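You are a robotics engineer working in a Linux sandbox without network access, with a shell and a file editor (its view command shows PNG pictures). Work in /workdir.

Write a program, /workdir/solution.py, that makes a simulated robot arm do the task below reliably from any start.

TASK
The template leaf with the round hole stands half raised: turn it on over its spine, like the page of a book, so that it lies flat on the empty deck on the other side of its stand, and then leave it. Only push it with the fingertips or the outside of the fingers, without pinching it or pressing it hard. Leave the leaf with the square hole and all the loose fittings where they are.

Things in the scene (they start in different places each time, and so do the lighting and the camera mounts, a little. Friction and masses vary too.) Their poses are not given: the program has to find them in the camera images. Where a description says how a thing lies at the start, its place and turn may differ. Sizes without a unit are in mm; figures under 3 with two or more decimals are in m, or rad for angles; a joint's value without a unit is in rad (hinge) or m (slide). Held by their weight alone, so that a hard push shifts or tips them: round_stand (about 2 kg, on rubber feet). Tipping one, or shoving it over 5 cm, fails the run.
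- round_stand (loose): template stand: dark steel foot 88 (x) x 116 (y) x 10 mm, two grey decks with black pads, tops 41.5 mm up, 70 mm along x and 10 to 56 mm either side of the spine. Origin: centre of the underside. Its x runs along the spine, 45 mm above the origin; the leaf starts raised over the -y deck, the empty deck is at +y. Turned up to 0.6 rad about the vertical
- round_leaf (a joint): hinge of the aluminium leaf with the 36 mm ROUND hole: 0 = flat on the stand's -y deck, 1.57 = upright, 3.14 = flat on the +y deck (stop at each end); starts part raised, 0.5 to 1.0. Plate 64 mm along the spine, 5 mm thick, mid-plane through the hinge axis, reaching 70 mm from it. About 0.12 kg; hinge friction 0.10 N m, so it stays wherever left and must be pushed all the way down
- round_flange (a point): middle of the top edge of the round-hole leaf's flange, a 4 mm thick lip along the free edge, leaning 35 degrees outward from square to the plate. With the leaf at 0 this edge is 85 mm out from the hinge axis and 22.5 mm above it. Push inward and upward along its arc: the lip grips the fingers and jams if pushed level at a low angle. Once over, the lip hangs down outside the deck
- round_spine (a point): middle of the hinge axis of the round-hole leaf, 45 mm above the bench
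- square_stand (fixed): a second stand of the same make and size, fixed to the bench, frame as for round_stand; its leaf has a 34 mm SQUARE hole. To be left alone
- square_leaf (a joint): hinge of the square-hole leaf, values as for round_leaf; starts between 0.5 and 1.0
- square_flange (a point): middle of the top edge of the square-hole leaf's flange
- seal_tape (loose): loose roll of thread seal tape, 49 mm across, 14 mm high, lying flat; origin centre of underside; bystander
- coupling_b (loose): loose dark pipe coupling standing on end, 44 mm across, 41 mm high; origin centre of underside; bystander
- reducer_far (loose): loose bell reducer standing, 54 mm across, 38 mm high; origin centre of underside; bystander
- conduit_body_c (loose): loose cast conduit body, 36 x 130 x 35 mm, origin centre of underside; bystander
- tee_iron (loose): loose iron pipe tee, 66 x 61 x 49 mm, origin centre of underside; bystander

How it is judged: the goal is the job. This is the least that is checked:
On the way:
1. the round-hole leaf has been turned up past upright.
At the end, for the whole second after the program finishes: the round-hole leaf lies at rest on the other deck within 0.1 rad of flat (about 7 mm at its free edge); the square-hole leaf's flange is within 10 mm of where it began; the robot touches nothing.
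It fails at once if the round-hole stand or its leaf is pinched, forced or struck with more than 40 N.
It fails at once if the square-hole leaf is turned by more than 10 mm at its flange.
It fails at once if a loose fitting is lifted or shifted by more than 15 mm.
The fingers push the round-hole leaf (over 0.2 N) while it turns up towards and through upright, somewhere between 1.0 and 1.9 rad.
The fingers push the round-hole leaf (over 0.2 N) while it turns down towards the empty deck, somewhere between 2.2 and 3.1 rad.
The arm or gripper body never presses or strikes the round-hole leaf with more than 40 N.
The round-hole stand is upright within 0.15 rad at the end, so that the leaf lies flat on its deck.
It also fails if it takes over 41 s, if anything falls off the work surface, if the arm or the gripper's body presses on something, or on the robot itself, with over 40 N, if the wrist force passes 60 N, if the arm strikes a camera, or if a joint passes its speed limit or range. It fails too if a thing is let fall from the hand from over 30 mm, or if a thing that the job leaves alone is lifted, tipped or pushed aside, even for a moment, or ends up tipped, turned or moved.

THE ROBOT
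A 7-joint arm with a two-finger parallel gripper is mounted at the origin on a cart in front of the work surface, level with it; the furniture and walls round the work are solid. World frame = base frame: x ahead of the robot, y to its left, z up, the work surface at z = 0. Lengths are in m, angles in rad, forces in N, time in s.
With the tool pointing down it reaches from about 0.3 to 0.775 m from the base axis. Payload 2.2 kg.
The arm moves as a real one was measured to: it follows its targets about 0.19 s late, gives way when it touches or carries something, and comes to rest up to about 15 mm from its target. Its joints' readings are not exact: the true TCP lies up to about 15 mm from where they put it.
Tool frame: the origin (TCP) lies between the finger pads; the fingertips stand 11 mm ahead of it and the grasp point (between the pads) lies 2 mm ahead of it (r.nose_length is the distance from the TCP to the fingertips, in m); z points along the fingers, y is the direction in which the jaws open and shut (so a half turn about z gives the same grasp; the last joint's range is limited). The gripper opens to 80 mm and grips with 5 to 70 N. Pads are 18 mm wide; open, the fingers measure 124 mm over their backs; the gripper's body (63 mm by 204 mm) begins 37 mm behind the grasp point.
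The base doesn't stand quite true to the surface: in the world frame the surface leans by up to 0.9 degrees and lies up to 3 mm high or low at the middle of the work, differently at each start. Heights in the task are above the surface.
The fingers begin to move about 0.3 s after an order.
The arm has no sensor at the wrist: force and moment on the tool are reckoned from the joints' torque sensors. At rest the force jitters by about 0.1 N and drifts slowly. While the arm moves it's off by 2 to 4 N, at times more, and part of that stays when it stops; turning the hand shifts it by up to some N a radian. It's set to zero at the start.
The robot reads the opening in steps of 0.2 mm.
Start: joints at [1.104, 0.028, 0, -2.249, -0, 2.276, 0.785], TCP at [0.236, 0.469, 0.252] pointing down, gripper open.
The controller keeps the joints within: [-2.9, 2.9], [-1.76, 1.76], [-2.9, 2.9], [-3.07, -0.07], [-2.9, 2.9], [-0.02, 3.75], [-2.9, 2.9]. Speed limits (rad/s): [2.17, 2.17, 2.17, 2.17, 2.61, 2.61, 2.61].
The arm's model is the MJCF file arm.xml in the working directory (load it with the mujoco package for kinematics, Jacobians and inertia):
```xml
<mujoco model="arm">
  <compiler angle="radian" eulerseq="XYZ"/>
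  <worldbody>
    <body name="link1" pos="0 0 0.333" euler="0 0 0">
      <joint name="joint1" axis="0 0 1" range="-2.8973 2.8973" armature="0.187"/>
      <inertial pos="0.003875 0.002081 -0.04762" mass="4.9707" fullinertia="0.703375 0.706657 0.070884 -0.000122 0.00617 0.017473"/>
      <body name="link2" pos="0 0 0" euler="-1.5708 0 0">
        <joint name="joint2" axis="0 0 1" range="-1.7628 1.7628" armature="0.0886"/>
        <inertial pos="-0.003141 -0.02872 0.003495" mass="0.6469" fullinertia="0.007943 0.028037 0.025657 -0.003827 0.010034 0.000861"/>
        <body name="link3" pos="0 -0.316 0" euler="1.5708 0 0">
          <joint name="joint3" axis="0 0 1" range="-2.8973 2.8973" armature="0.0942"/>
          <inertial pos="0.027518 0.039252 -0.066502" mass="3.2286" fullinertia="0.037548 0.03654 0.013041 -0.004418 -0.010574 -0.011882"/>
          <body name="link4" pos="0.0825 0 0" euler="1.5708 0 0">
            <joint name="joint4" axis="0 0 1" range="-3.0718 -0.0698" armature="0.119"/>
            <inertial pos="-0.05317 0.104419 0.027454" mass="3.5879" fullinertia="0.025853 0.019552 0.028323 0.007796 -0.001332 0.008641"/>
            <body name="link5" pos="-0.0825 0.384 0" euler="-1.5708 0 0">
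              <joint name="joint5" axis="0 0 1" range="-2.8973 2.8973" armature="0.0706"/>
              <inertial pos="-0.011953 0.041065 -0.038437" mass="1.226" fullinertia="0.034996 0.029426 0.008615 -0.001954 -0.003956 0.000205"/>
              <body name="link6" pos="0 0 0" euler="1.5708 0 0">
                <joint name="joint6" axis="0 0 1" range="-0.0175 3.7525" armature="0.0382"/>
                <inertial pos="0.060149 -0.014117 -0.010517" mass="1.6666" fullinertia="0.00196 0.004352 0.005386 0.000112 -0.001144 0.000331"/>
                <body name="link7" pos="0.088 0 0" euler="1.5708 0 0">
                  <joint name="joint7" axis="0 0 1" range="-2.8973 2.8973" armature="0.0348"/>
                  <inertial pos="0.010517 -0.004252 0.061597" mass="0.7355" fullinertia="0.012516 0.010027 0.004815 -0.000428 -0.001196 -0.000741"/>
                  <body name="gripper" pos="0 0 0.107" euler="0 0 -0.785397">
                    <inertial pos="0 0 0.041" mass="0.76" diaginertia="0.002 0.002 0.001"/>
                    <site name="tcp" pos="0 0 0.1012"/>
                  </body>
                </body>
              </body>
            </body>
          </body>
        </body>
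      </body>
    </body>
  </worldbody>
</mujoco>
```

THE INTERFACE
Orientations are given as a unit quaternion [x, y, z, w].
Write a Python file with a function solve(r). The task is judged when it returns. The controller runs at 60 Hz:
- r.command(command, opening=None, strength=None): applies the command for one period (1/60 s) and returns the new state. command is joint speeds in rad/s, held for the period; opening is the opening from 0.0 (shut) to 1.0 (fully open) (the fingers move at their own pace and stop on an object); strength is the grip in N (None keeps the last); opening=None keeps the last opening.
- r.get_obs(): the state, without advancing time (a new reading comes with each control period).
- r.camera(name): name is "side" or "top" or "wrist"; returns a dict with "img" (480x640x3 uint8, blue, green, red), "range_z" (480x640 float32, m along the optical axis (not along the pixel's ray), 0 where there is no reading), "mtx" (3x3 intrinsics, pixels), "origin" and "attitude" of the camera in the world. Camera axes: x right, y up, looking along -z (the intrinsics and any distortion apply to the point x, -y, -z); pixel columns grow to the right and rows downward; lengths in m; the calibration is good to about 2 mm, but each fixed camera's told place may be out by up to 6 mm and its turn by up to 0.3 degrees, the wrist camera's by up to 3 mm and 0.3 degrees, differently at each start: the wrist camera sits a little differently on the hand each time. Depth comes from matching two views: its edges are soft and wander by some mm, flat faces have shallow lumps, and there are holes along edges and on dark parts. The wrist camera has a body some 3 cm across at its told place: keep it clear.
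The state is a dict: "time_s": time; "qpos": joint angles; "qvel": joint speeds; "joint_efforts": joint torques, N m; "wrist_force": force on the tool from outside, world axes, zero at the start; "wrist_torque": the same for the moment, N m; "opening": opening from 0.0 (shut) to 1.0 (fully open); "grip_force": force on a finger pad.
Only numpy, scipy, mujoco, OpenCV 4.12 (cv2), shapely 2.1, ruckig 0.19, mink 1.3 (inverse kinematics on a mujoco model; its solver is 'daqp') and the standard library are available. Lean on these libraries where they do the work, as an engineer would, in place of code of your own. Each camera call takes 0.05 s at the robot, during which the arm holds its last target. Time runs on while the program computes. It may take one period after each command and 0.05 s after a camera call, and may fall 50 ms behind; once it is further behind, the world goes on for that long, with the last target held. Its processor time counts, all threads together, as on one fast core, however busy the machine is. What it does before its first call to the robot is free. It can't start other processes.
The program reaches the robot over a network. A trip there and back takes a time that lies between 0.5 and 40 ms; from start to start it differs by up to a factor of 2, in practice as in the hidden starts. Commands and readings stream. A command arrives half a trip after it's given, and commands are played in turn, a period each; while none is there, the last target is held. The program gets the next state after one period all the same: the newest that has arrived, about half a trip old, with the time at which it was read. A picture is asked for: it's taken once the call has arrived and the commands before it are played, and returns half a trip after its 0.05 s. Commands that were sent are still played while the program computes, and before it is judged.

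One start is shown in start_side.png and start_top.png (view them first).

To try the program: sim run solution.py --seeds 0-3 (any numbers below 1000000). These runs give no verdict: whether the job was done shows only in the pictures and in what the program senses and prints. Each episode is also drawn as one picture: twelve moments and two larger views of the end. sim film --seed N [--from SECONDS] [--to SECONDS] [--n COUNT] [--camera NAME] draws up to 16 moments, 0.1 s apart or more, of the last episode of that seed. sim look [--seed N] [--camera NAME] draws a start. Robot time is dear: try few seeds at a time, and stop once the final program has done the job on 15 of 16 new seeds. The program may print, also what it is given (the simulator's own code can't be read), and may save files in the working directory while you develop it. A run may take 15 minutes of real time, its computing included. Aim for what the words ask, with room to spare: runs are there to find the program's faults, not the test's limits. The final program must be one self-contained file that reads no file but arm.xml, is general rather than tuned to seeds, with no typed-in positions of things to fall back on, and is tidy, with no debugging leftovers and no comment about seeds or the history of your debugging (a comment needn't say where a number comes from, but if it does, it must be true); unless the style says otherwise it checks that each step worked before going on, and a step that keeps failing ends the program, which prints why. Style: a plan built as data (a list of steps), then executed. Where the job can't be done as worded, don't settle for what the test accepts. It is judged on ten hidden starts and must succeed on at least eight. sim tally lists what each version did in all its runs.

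View /workdir/start_side.png

View /workdir/start_top.png

```bash
cd /workdir; ls -la; sim --help; nproc; python -V
```

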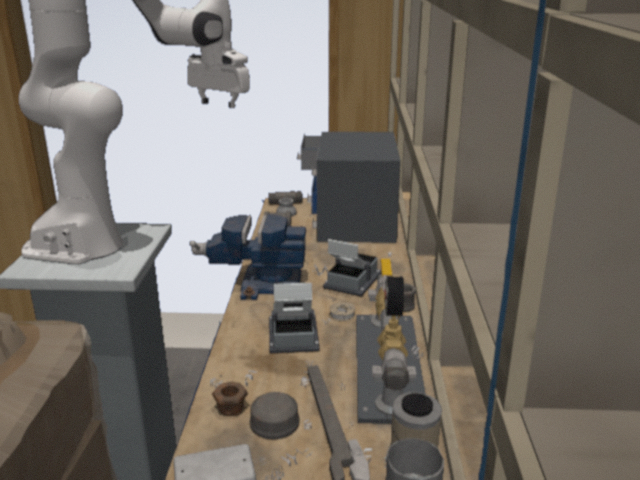

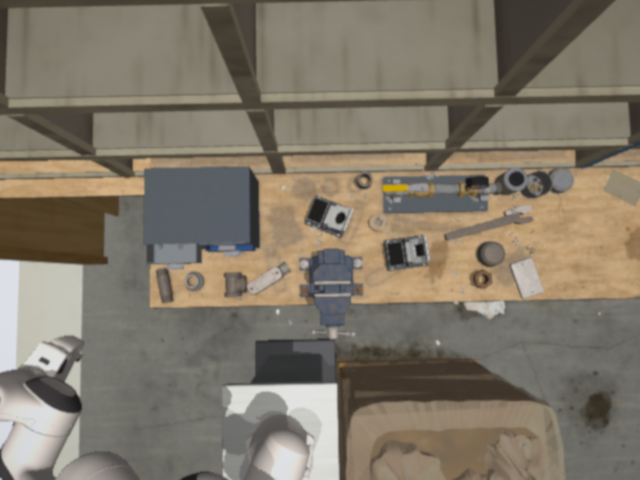

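```text
total 772
drwxr-xr-x  3 agent agent   4096 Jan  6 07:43 .
drwxr-xr-x 23 root  root    4096 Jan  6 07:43 ..
-rw-r--r--  1 agent agent   2543 Jan  1  1970 arm.xml
drwxr-xr-x  2 agent agent   4096 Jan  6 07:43 pics
-rw-r--r--  1 agent agent 461299 Jan  1  1970 start_side.png
-rw-r--r--  1 agent agent 307686 Jan  1  1970 start_top.png
usage: sim [-h] {run,look,film,tally} ...

positional arguments:
  {run,look,film,tally}

options:
  -h, --help            show this help message and exit
4
Python 3.13.15
```

```bash
cd /workdir; sim run --help; sim look --help; sim film --help; ls pics; python -c "import matplotlib" ; pip list 2>/dev/null
cat > grab.py <<'E'
import pickle,time,numpy as np,os
def solve(r):
    d={n:r.camera(n) for n in ("side","top","wrist")}
    d['obs']=r.get_obs()
    k=len([f for f in os.listdir('data')])
    pickle.dump(d,open(f'data/g{k}_{int(time.time()*1000)%100000}.pkl','wb'))
    print(d['obs'],r.nose_length,[a for a in dir(r) if a[0]!='_'])
    for n in ("side","top","wrist"): print(n,d[n]['origin'],d[n]['attitude'],d[n]['mtx'],d[n].keys())
E
mkdir -p data; time sim run grab.py --seeds 0-3; ls data pics
```

```text
usage: sim run [-h] [--seeds SEEDS] [--film] program

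positional arguments:
  program

options:
  -h, --help     show this help message and exit
  --seeds SEEDS
  --film
usage: sim look [-h] [--seed SEED] [--camera CAMERA]

options:
  -h, --help       show this help message and exit
  --seed SEED
  --camera CAMERA
usage: sim film [-h] [--seed SEED] [--from START] [--to STOP] [--n N]
                [--camera CAMERA]

options:
  -h, --help       show this help message and exit
  --seed SEED
  --from START
  --to STOP
  --n N
  --camera CAMERA
seed 0: ran (1.46 s)
  peaks (forces smoothed over 0.04 s; joint_speed as a share of its limit): {'wrist_N': 0.03, 'joint_speed': 0.0}
  printed:
    {'time_s': 0.1583, 'qpos': array([ 1.10389258e+00,  2.74748078e-02,  1.30852910e-04, -2.25368686e+00,
           -1.68703822e-05,  2.27615832e+00,  7.85401046e-01]), 'qvel': array([ 4.00530352e-04, -3.25122571e-05,  1.16502707e-03,  2.89798624e-04,
           -9.34147326e-04, -7.91667486e-04,  1.43770867e-03]), 'joint_efforts': array([ -0.12400377, -29.85290799,  -0.04877049,  21.45065299,
             0.4714287 ,   2.47529198,   0.10835345]), 'wrist_force': array([-0.03482999, -0.00743764, -0.04870506]), 'wrist_torque': array([-0.00923924, -0.000799  ,  0.00243192]), 'grip_force': 0.0, 'opening': 0.9993043478260868} 0.011 ['MotionError', 'camera', 'command', 'get_obs', 'nose_length']
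    side [ 0.56664957 -1.34579505  0.60144014] [5.57213409e-01 1.29194910e-02 7.19858189e-06 8.30268814e-01] [[637.24561126   0.         313.63088094]
     [  0.         637.24561126 238.02822431]
     [  0.           0.           1.        ]] dict_keys(['img', 'range_z', 'mtx', 'origin', 'attitude'])
    top [ 0.44849529 -0.12032603  1.41379001] [ 0.03171229 -0.0269387  -0.70564633  0.70734142] [[501.74503419   0.         319.65920161]
     [  0.         501.74503419 234.8868765 ]
     [  0.           0.           1.        ]] dict_keys(['img', 'range_z', 'mtx', 'origin', 'attitude'])
    wrist [0.26442462 0.5442527  0.33103774] [-0.18593702  0.04465519 -0.22739069  0.95484387] [[427.16672086   0.         316.52492658]
     [  0.         427.16672086 240.66087689]
     [  0.           0.           1.        ]] dict_keys(['img', 'range_z', 'mtx', 'origin', 'attitude'])
seed 1: ran (1.46 s)
  peaks (forces smoothed over 0.04 s; joint_speed as a share of its limit): {'wrist_N': 0.03, 'joint_speed': 0.0}
  printed:
    {'time_s': 0.1583, 'qpos': array([ 1.10387816e+00,  2.74554845e-02,  1.00073227e-04, -2.25366581e+00,
           -1.15611042e-05,  2.27618245e+00,  7.85422640e-01]), 'qvel': array([-0.00231237, -0.00203286, -0.00024113, -0.00169858,  0.00148766,
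           -0.00175428, -0.00034795]), 'joint_efforts': array([ -0.37590897, -29.48592789,  -0.29794262,  21.59624406,
             0.47949577,   2.44819814,   0.08133632]), 'wrist_force': array([-0.04205076,  0.03750746, -0.01428487]), 'wrist_torque': array([-0.00097925,  0.00287093,  0.00604153]), 'grip_force': 0.0, 'opening': 0.9993043478260868} 0.011 ['MotionError', 'camera', 'command', 'get_obs', 'nose_length']
    side [ 0.59193595 -1.33521906  0.63247847] [0.53948713 0.01835525 0.00715606 0.84176334] [[637.24561126   0.         313.63088094]
     [  0.         637.24561126 238.02822431]
     [  0.           0.           1.        ]] dict_keys(['img', 'range_z', 'mtx', 'origin', 'attitude'])
    top [ 0.46537957 -0.11805761  1.40748982] [-0.01388432  0.01881489  0.71361917 -0.70014349] [[501.74503419   0.         319.65920161]
     [  0.         501.74503419 234.8868765 ]
     [  0.           0.           1.        ]] dict_keys(['img', 'range_z', 'mtx', 'origin', 'attitude'])
    wrist [0.26442867 0.5442598  0.33103879] [-0.18593483  0.04465459 -0.22739066  0.95484433] [[427.16672086   0.         316.52492658]
     [  0.         427.16672086 240.66087689]
     [  0.           0.           1.        ]] dict_keys(['img', 'range_z', 'mtx', 'origin', 'attitude'])
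seed 2: ran (1.46 s)
  peaks (forces smoothed over 0.04 s; joint_speed as a share of its limit): {'wrist_N': 0.03, 'joint_speed': 0.0}
  printed:
    {'time_s': 0.1583, 'qpos': array([ 1.10394545e+00,  2.74026823e-02,  6.81409275e-05, -2.25371370e+00,
            1.99972633e-05,  2.27619489e+00,  7.85368314e-01]), 'qvel': array([-1.57030930e-04,  8.14008025e-04, -7.23940618e-05, -1.91431558e-03,
           -2.12218903e-03, -1.84957780e-03, -1.20710711e-03]), 'joint_efforts': array([-3.52741915e-02, -2.98698702e+01,  1.78296874e-02,  2.14595061e+01,
            4.64816388e-01,  2.45999550e+00,  8.23710259e-02]), 'wrist_force': array([-0.05750597, -0.05208569, -0.02575961]), 'wrist_torque': array([-0.00118706, -0.00188253, -0.00662907]), 'grip_force': 0.0, 'opening': 0.9993043478260868} 0.011 ['MotionError', 'camera', 'command', 'get_obs', 'nose_length']
    side [ 0.58751732 -1.34724944  0.61404799] [0.55895951 0.01092727 0.00516586 0.82910685] [[637.24561126   0.         313.63088094]
     [  0.         637.24561126 238.02822431]
     [  0.           0.           1.        ]] dict_keys(['img', 'range_z', 'mtx', 'origin', 'attitude'])
    top [ 0.43038903 -0.14167151  1.43439726] [-0.03437946  0.02416101  0.71700258 -0.69580285] [[501.74503419   0.         319.65920161]
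     [  0.         501.74503419 234.8868765 ]
     [  0.           0.           1.        ]] dict_keys(['img', 'range_z', 'mtx', 'origin', 'attitude'])
    wrist [0.2644228  0.54425112 0.33103823] [-0.18593757  0.0446554  -0.2273909   0.9548437 ] [[427.16672086   0.         316.52492658]
     [  0.         427.16672086 240.66087689]
     [  0.           0.           1.        ]] dict_keys(['img', 'range_z', 'mtx', 'origin', 'attitude'])
seed 3: ran (1.46 s)
  peaks (forces smoothed over 0.04 s; joint_speed as a share of its limit): {'wrist_N': 0.06, 'joint_speed': 0.0}
  printed:
    {'time_s': 0.1583, 'qpos': array([ 1.10390323e+00,  2.74282285e-02,  6.52238543e-05, -2.25370677e+00,
            1.03963835e-06,  2.27615398e+00,  7.85418801e-01]), 'qvel': array([ 0.00066321, -0.00034321,  0.0003553 , -0.00243917,  0.00059801,
            0.00067639, -0.00024535]), 'joint_efforts': array([  0.29376996, -29.88506885,   0.30902885,  21.44824115,
             0.4730204 ,   2.47052089,   0.06300616]), 'wrist_force': array([-0.13861493,  0.02283312,  0.01655085]), 'wrist_torque': array([-0.00228187,  0.00708906,  0.00741342]), 'grip_force': 0.0, 'opening': 0.9993043478260868} 0.011 ['MotionError', 'camera', 'command', 'get_obs', 'nose_length']
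    side [ 0.55688269 -1.34592436  0.61650245] [ 0.54820918 -0.01132126  0.01989532  0.83602793] [[637.24561126   0.         313.63088094]
     [  0.         637.24561126 238.02822431]
     [  0.           0.           1.        ]] dict_keys(['img', 'range_z', 'mtx', 'origin', 'attitude'])
    top [ 0.42815755 -0.13333246  1.4262983 ] [-0.03129687  0.0261082   0.7110047  -0.70200512] [[501.74503419   0.         319.65920161]
     [  0.         501.74503419 234.8868765 ]
     [  0.           0.           1.        ]] dict_keys(['img', 'range_z', 'mtx', 'origin', 'attitude'])
    wrist [0.2644234 0.5442511 0.3310378] [-0.18593791  0.04465538 -0.22739078  0.95484366] [[427.16672086   0.         316.52492658]
     [  0.         427.16672086 240.66087689]
     [  0.           0.           1.        ]] dict_keys(['img', 'range_z', 'mtx', 'origin', 'attitude'])
4 run
data:
g0_3178.pkl
g1_3278.pkl
g2_3360.pkl
g3_3368.pkl

pics:
Traceback (most recent call last):
  File "<string>", line 1, in <module>
    import matplotlib
ModuleNotFoundError: No module named 'matplotlib'

real	0m7.515s
user	0m0.030s
sys	0m0.000s
```

```bash
cd /workdir; cat > u.py <<'E'
import pickle,glob,numpy as np,cv2
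from scipy.spatial.transform import Rotation as R
def cloud(c):
    z=c['range_z'];K=c['mtx'];v,u=np.mgrid[:480,:640]
    p=np.stack([(u-K[0,2])/K[0,0]*z,-(v-K[1,2])/K[1,1]*z,-z],-1)
    return p@R.from_quat(c['attitude']).as_matrix().T+c['origin'],z>0
def ortho(c,zpl=0.04,res=0.001,x=(0.25,0.85),y=(-0.5,0.35)):
    X,Y=np.meshgrid(np.arange(x[1],x[0],-res),np.arange(y[1],y[0],-res),indexing='ij')
    p=(np.stack([X,Y,0*X+zpl],-1)-c['origin'])@R.from_quat(c['attitude']).as_matrix()
    K=c['mtx'];u=(K[0,2]+K[0,0]*p[...,0]/-p[...,2]).astype('f4');v=(K[1,2]+K[1,1]*p[...,1]/p[...,2]).astype('f4')
    P,ok=cloud(c);h=cv2.applyColorMap(np.clip((P[...,2]+.01)/.2*255,0,255).astype('u1'),cv2.COLORMAP_TURBO);h[~ok]=0
    return cv2.remap(c['img'],u,v,cv2.INTER_CUBIC),cv2.remap(h,u,v,cv2.INTER_NEAREST)
E
python -c "
from u import *
rows=[np.hstack(ortho(pickle.load(open(f,'rb'))['top'],x=(0.3,0.8))) for f in sorted(glob.glob('data/g*'))]
cv2.imwrite('a.png',np.vstack(rows))
d=pickle.load(open(sorted(glob.glob('data/g*'))[0],'rb'));cv2.imwrite('b.png',d['wrist']['img'])
"; ls -R pics; ls
```

View /workdir/a.png

View /workdir/b.png

```text
pics:
a.png
arm.xml
b.png
data
grab.py
pics
start_side.png
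start_top.png
u.py
```

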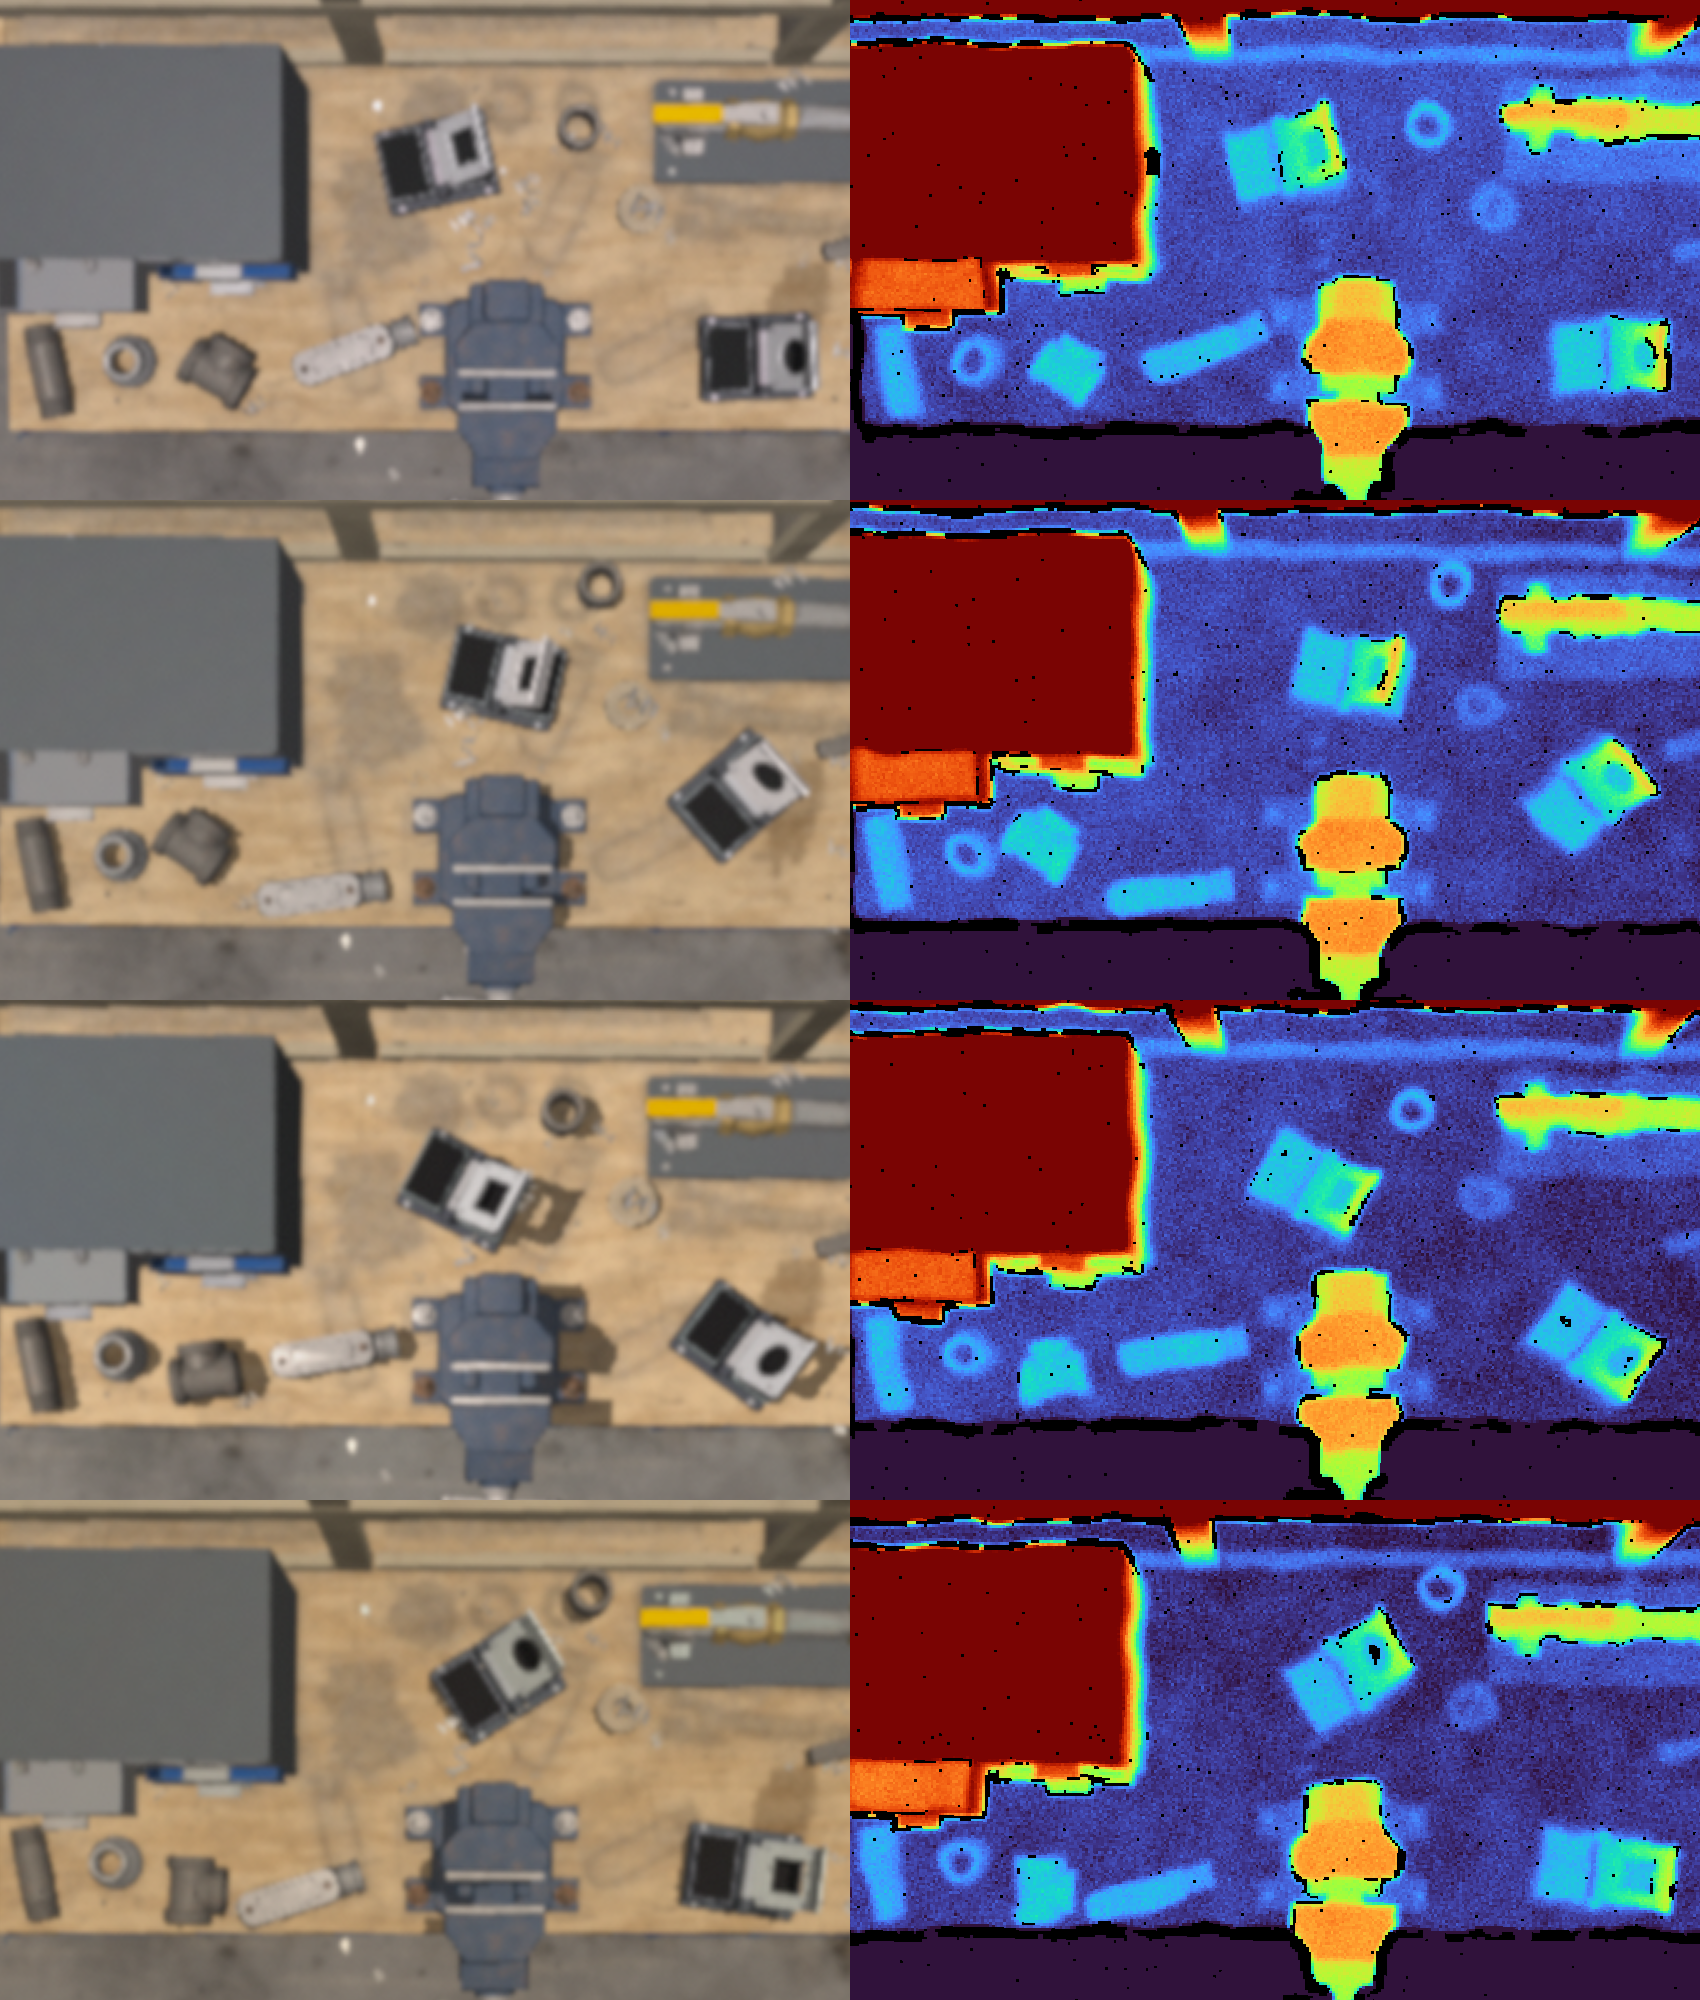

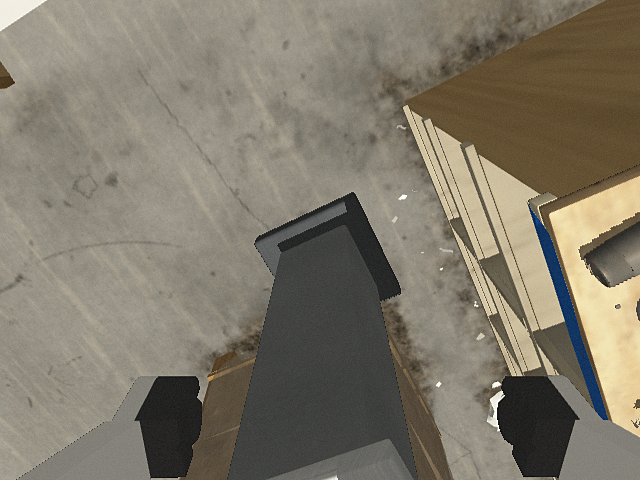

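```bash
cd /workdir; python -c "
from u import *
d=pickle.load(open(sorted(glob.glob('data/g*'))[0],'rb'))
res=.002
ims=[]
for names in (['top'],['side']):
  H=np.full((400,700),-1.)
  for n in names:
    P,ok=cloud(d[n]);P=P[ok];P=P[P[:,2]<.6]
    i=((1.0-P[:,0])/res).astype(int);j=((0.7-P[:,1])/res).astype(int);m=(i>=0)&(i<400)&(j>=0)&(j<700)
    np.maximum.at(H,(i[m],j[m]),P[m,2])
  H=cv2.dilate(H,np.ones((2,2)))
  h=cv2.applyColorMap(np.clip((H+.01)/.5*255,0,255).astype('u1'),cv2.COLORMAP_TURBO);h[H==-1]=0
  h=cv2.resize(h,None,fx=2,fy=2,interpolation=0)
  for x in np.arange(.3,1,.1): cv2.line(h,(0,int((1-x)*1000)),(1400,int((1-x)*1000)),(255,255,255),1);cv2.putText(h,'%.1f'%x,(0,int((1-x)*1000)),0,.5,(255,255,255))
  for y in np.arange(-.6,.7,.1): cv2.line(h,(int((.7-y)*1000),0),(int((.7-y)*1000),800),(255,255,255),1);cv2.putText(h,'%.1f'%y,(int((.7-y)*1000),15),0,.5,(255,255,255))
  ims.append(h)
cv2.imwrite('a.png',np.vstack(ims))
P,ok=cloud(d['top']);P=P[ok]
def q(x,y):
  m=(P[:,0]>x[0])&(P[:,0]<x[1])&(P[:,1]>y[0])&(P[:,1]<y[1]);print(x,y,np.percentile(P[m,2],[5,50,95,100]))
q((.6,.7),(.1,.3));q((.42,.47),(-.18,-.12));q((.49,.51),(-.17,-.13));q((.68,.69),(-.42,-.31));q((.66,.72),(-.7,-.42))
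for z in np.arange(0,1.2,.05):
  m=(P[:,2]>z)&(P[:,2]<z+.05)&(P[:,0]>.72)&(abs(P[:,1]+.15)<.14)
  if m.sum()>5: print(round(z,2),np.percentile(P[m,0],[1,50]))
w=d['wrist'];z=w['range_z'];print(z[380:470:10,150:200:10]);print(z[z>0].min())
"
```

View /workdir/a.png

```text
(0.6, 0.7) (0.1, 0.3) [0.20651881 0.21083213 0.21555529 0.22086837]
(0.42, 0.47) (-0.18, -0.12) [0.09658232 0.1331234  0.13902394 0.14423027]
(0.49, 0.51) (-0.17, -0.13) [0.10718045 0.12034861 0.1262199  0.12840157]
(0.68, 0.69) (-0.42, -0.31) [0.09220935 0.1048966  0.11513163 0.116945  ]
(0.66, 0.72) (-0.7, -0.42) [0.0116462  0.08876434 0.2004253  0.20942413]
0.0 [0.72074563 0.7497829 ]
0.05 [0.73924003 0.74235689]
0.1 [0.73910204 0.74111059]
0.15 [0.73901936 0.74180822]
0.2 [0.73397968 0.73956682]
0.25 [0.73643628 0.78336526]
0.3 [0.73420518 0.74723944]
0.35 [0.73354866 0.73561891]
0.4 [0.73312915 0.73519547]
0.45 [0.73092434 0.73282   ]
0.5 [0.73096833 0.73390315]
0.55 [0.73224801 0.81099108]
0.6 [0.73066672 0.80232032]
0.65 [0.72983679 0.76879812]
0.7 [0.72799139 0.75101311]
0.75 [0.7276889 0.7300678]
0.8 [0.72787886 0.72959598]
0.85 [0.72729608 0.72894728]
0.9 [0.72774511 0.72888445]
[[0.10621244 0.10608165 0.10607111 0.10759699 0.10739822]
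 [0.10320416 0.         0.10400096 0.1038088  0.10525709]
 [0.10012414 0.10050853 0.09954096 0.10011785 0.10630836]
 [0.09539173 0.09769107 0.09758785 0.09769    0.10553196]
 [0.09511402 0.0945636  0.09495384 0.09775498 0.10799269]
 [0.09511355 0.09602231 0.09662548 0.09798519 0.        ]
 [0.09637935 0.09734908 0.09682298 0.         0.10567907]
 [0.09815385 0.09805324 0.09849989 0.0988531  0.10537966]
 [0.0992485  0.09952017 0.09827221 0.09891027 0.12353242]]
0.07771184
```

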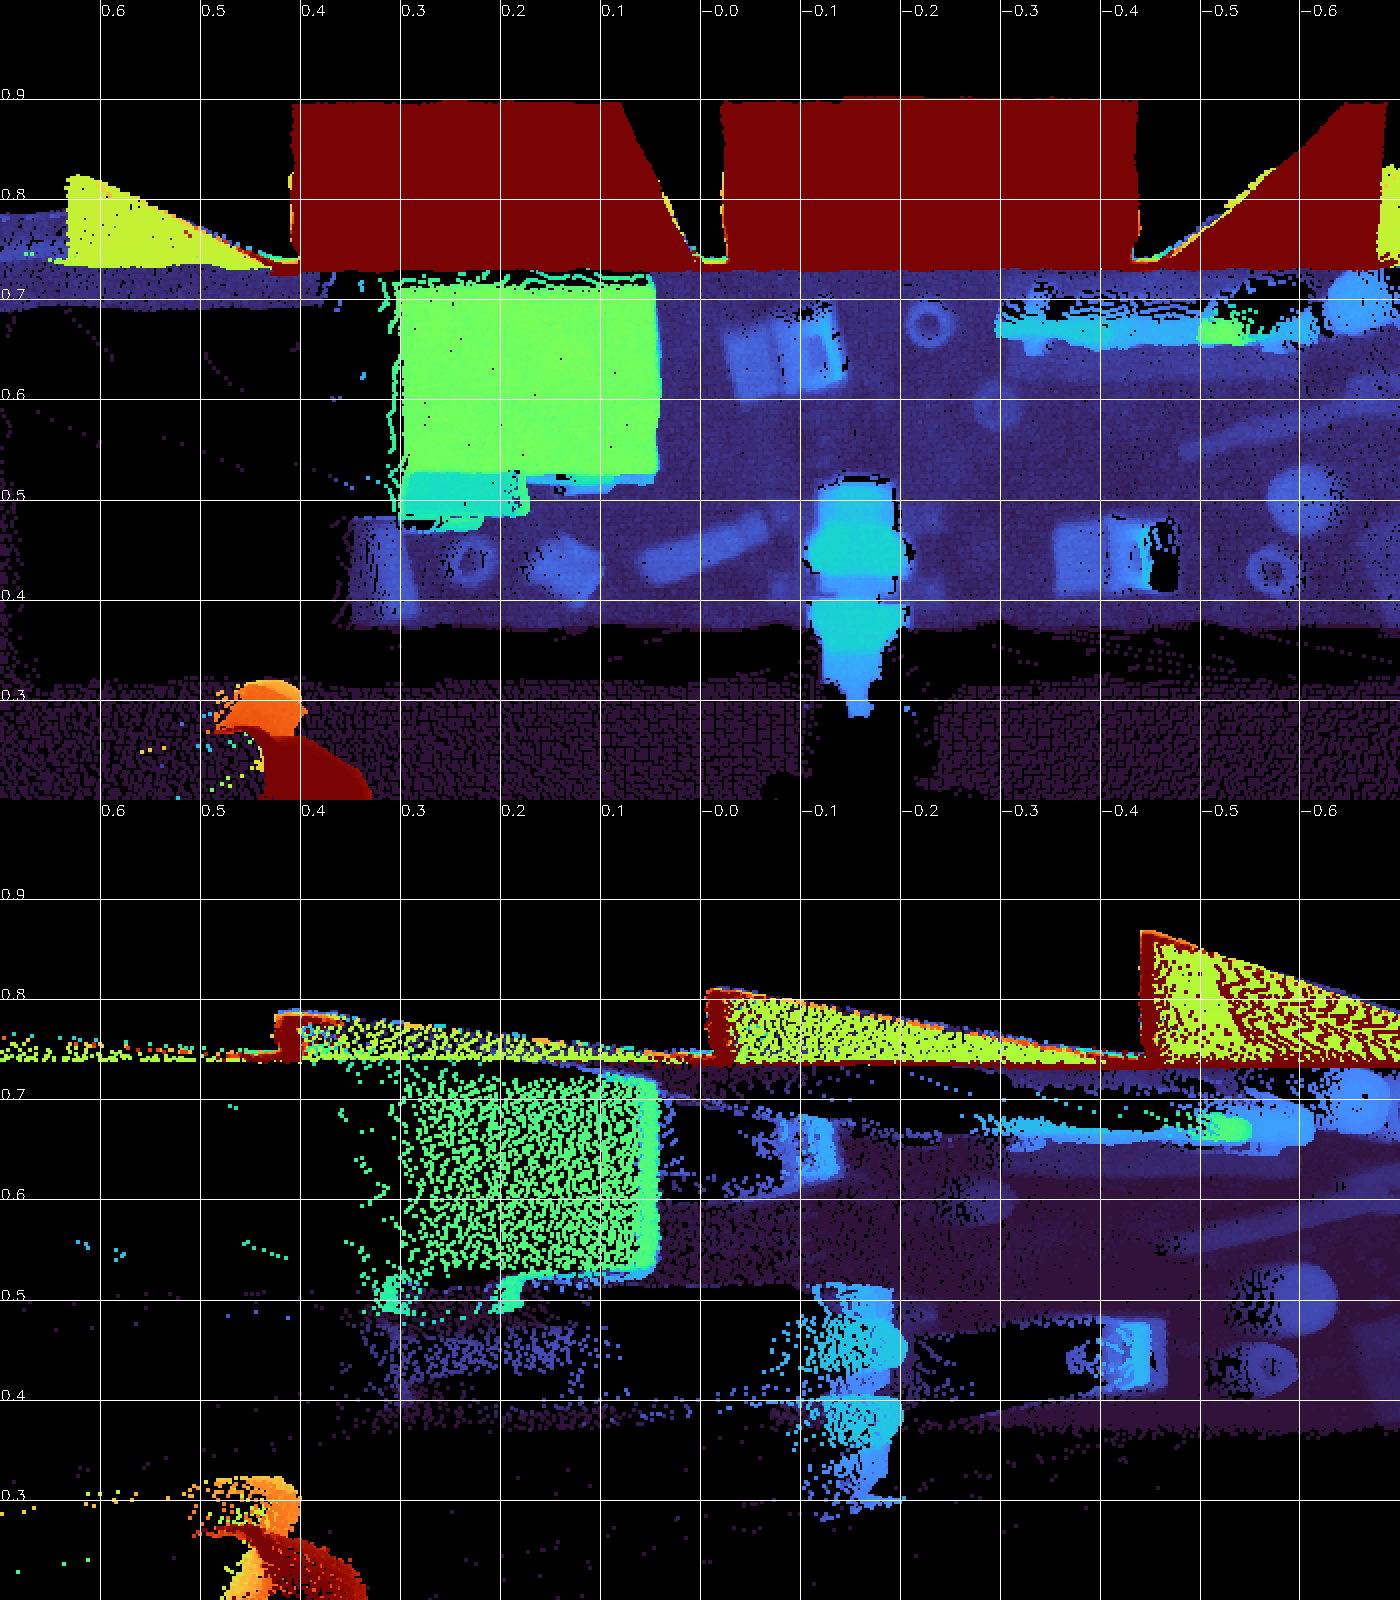

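```bash
cd /workdir; cat > base.py <<'E'
import cv2, mujoco, numpy as np
from scipy import ndimage
from scipy.spatial.transform import Rotation
cv2.setNumThreads(1)
DT=1/60
def cloud(c):
    z=c['range_z'];K=c['mtx'];v,u=np.mgrid[:480,:640]
    p=np.stack([(u-K[0,2])/K[0,0]*z,-(v-K[1,2])/K[1,1]*z,-z],-1)
    return (p@Rotation.from_quat(c['attitude']).as_matrix().T+c['origin'])[z>0]
CELL=.004;LO=np.array([.2,-.8]);SH=(160,400)
def find(top):
    P=cloud(top);ij=np.floor((P[:,:2]-LO)/CELL).astype(int)
    m=(ij>=0).all(1)&(ij<SH).all(1)&(P[:,2]<.25)
    H=np.full(SH,-1.,'f4');np.maximum.at(H,tuple(ij[m].T),P[m,2])
    idx=ndimage.distance_transform_edt(H==-1,return_distances=False,return_indices=True)
    H=np.clip(H[tuple(idx)],0,.15)
    g=np.arange(-22,23)*CELL;X,Y=np.meshgrid(g,g,indexing='ij')
    best=np.full(SH,np.inf);arg=np.zeros(SH+(2,))
    for yaw in np.arange(-.7,.71,.1):
        x=X*np.cos(yaw)+Y*np.sin(yaw);y=-X*np.sin(yaw)+Y*np.cos(yaw)
        for th in (.55,.75,.95):
            T=np.zeros_like(x);T[(abs(x)<.044)&(abs(y)<.058)]=.01
            T[(abs(x)<.036)&(abs(y)<.057)]=.0415
            lf=(abs(x)<.034)&(y<0)&(y>-.072*np.cos(th));T[lf]=(.047-y*np.tan(th))[lf]
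            T[(abs(x)<.034)&(abs(y+.068*np.cos(th))<.007)]=.045+.085*np.sin(th)+.015*np.cos(th)
            M=(abs(x)<.056)&(y<.072)&(y>-.075*np.cos(th))&(np.hypot(x,y+.042*np.cos(th))>.018)
            s=cv2.matchTemplate(H,cv2.GaussianBlur(T.astype('f4'),(0,0),.8),cv2.TM_SQDIFF,mask=M.astype('f4'))/M.sum()
            s=np.pad(s,22,constant_values=np.inf);b=s<best;best[b]=s[b];arg[b]=yaw,th
    out=[]
    for k in range(4):
        i,j=np.unravel_index(best.argmin(),SH);out.append((*(LO+(np.array([i,j])+.5)*CELL),*arg[i,j],np.sqrt(best[i,j])))
        best[max(i-20,0):i+20,max(j-20,0):j+20]=np.inf
    return np.array(out)
model=mujoco.MjModel.from_xml_path('arm.xml');data=mujoco.MjData(model)
def fk(q):
    data.qpos[:]=q;mujoco.mj_kinematics(model,data);return data.site_xpos[0].copy(),data.site_xmat[0].reshape(3,3).copy()
def ik(p,R,q):
    q=q.copy();J=np.zeros((6,7))
    for _ in range(100):
        a,B=fk(q);mujoco.mj_comPos(model,data);mujoco.mj_jacSite(model,data,J[:3],J[3:],0)
        e=np.r_[p-a,Rotation.from_matrix(R@B.T).as_rotvec()]
        if abs(e).max()<1e-5:break
        q+=np.clip(J.T@np.linalg.solve(J@J.T+1e-4*np.eye(6),e),-.2,.2)
    return q
E
python -c "
from base import *
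import glob,pickle,time
np.set_printoptions(precision=4,suppress=True)
for f in sorted(glob.glob('data/g*')):
    d=pickle.load(open(f,'rb'));t=time.time();print(find(d['top']),time.time()-t)
p,R=fk(d['obs']['qpos']);w=d['wrist'];print(R,R.T@(w['origin']-p),R.T@Rotation.from_quat(w['attitude']).as_matrix())
P=(cloud(w)-p)@R;P=P[np.linalg.norm(P,axis=1)<.09]
for z in np.arange(.014,-.04,-.003):
    m=(abs(P[:,2]-z)<.0015)&(P[:,1]>0)
    if m.sum()>5:print(round(z,3),np.percentile(P[m,0],[2,50,98]),np.percentile(P[m,1],[2,98]))
"
```

```text
[[ 0.446  -0.41   -0.      0.95    0.0094]
 [ 0.642  -0.082   0.2     0.75    0.0113]
 [ 0.678  -0.282  -0.      0.55    0.0247]
 [ 0.462  -0.078  -0.      0.95    0.0262]] 0.2732658386230469
[[ 0.506  -0.39    0.7     0.95    0.0083]
 [ 0.63   -0.15   -0.1     0.95    0.0089]
 [ 0.434   0.194   0.3     0.55    0.0254]
 [ 0.654  -0.306   0.7     0.75    0.0273]] 0.2648966312408447
[[ 0.458  -0.39   -0.6     0.75    0.008 ]
 [ 0.618  -0.11   -0.5     0.75    0.0081]
 [ 0.426   0.182   0.1     0.55    0.0259]
 [ 0.654  -0.302   0.7     0.55    0.0274]] 0.2753136157989502
[[ 0.43   -0.398  -0.1     0.55    0.007 ]
 [ 0.626  -0.146   0.6     0.75    0.0088]
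 [ 0.41    0.182  -0.      0.95    0.0252]
 [ 0.47   -0.57    0.7     0.55    0.0282]] 0.26763343811035156
[[ 0.4501  0.893  -0.0022]
 [ 0.893  -0.4501 -0.0044]
 [-0.0049 -0.     -1.    ]] [ 0.0816 -0.0088 -0.0813] [[-0.0009  0.9287  0.3708]
 [ 1.      0.0005  0.001 ]
 [ 0.0007  0.3708 -0.9287]]
0.014 [-0.0326 -0.0072  0.0031] [0.0399 0.0743]
0.011 [-0.0314 -0.0021  0.0059] [0.0383 0.0711]
0.008 [-0.0153  0.0021  0.008 ] [0.0376 0.0527]
0.005 [-0.0089  0.0075  0.0089] [0.0375 0.0531]
0.002 [-0.009   0.0073  0.0089] [0.0377 0.0529]
-0.001 [-0.0105  0.0077  0.0089] [0.0378 0.0524]
-0.004 [-0.0105  0.0077  0.009 ] [0.0376 0.053 ]
-0.007 [-0.0084  0.0018  0.0089] [0.0377 0.051 ]
-0.01 [-0.0063  0.0041  0.0092] [0.0457 0.0545]
-0.013 [-0.0028  0.0058  0.0096] [0.0474 0.056 ]
-0.016 [0.0005 0.0074 0.01  ] [0.0491 0.0566]
-0.019 [0.0041 0.008  0.0103] [0.0509 0.0549]
-0.022 [0.0068 0.0086 0.0106] [0.0519 0.054 ]
```

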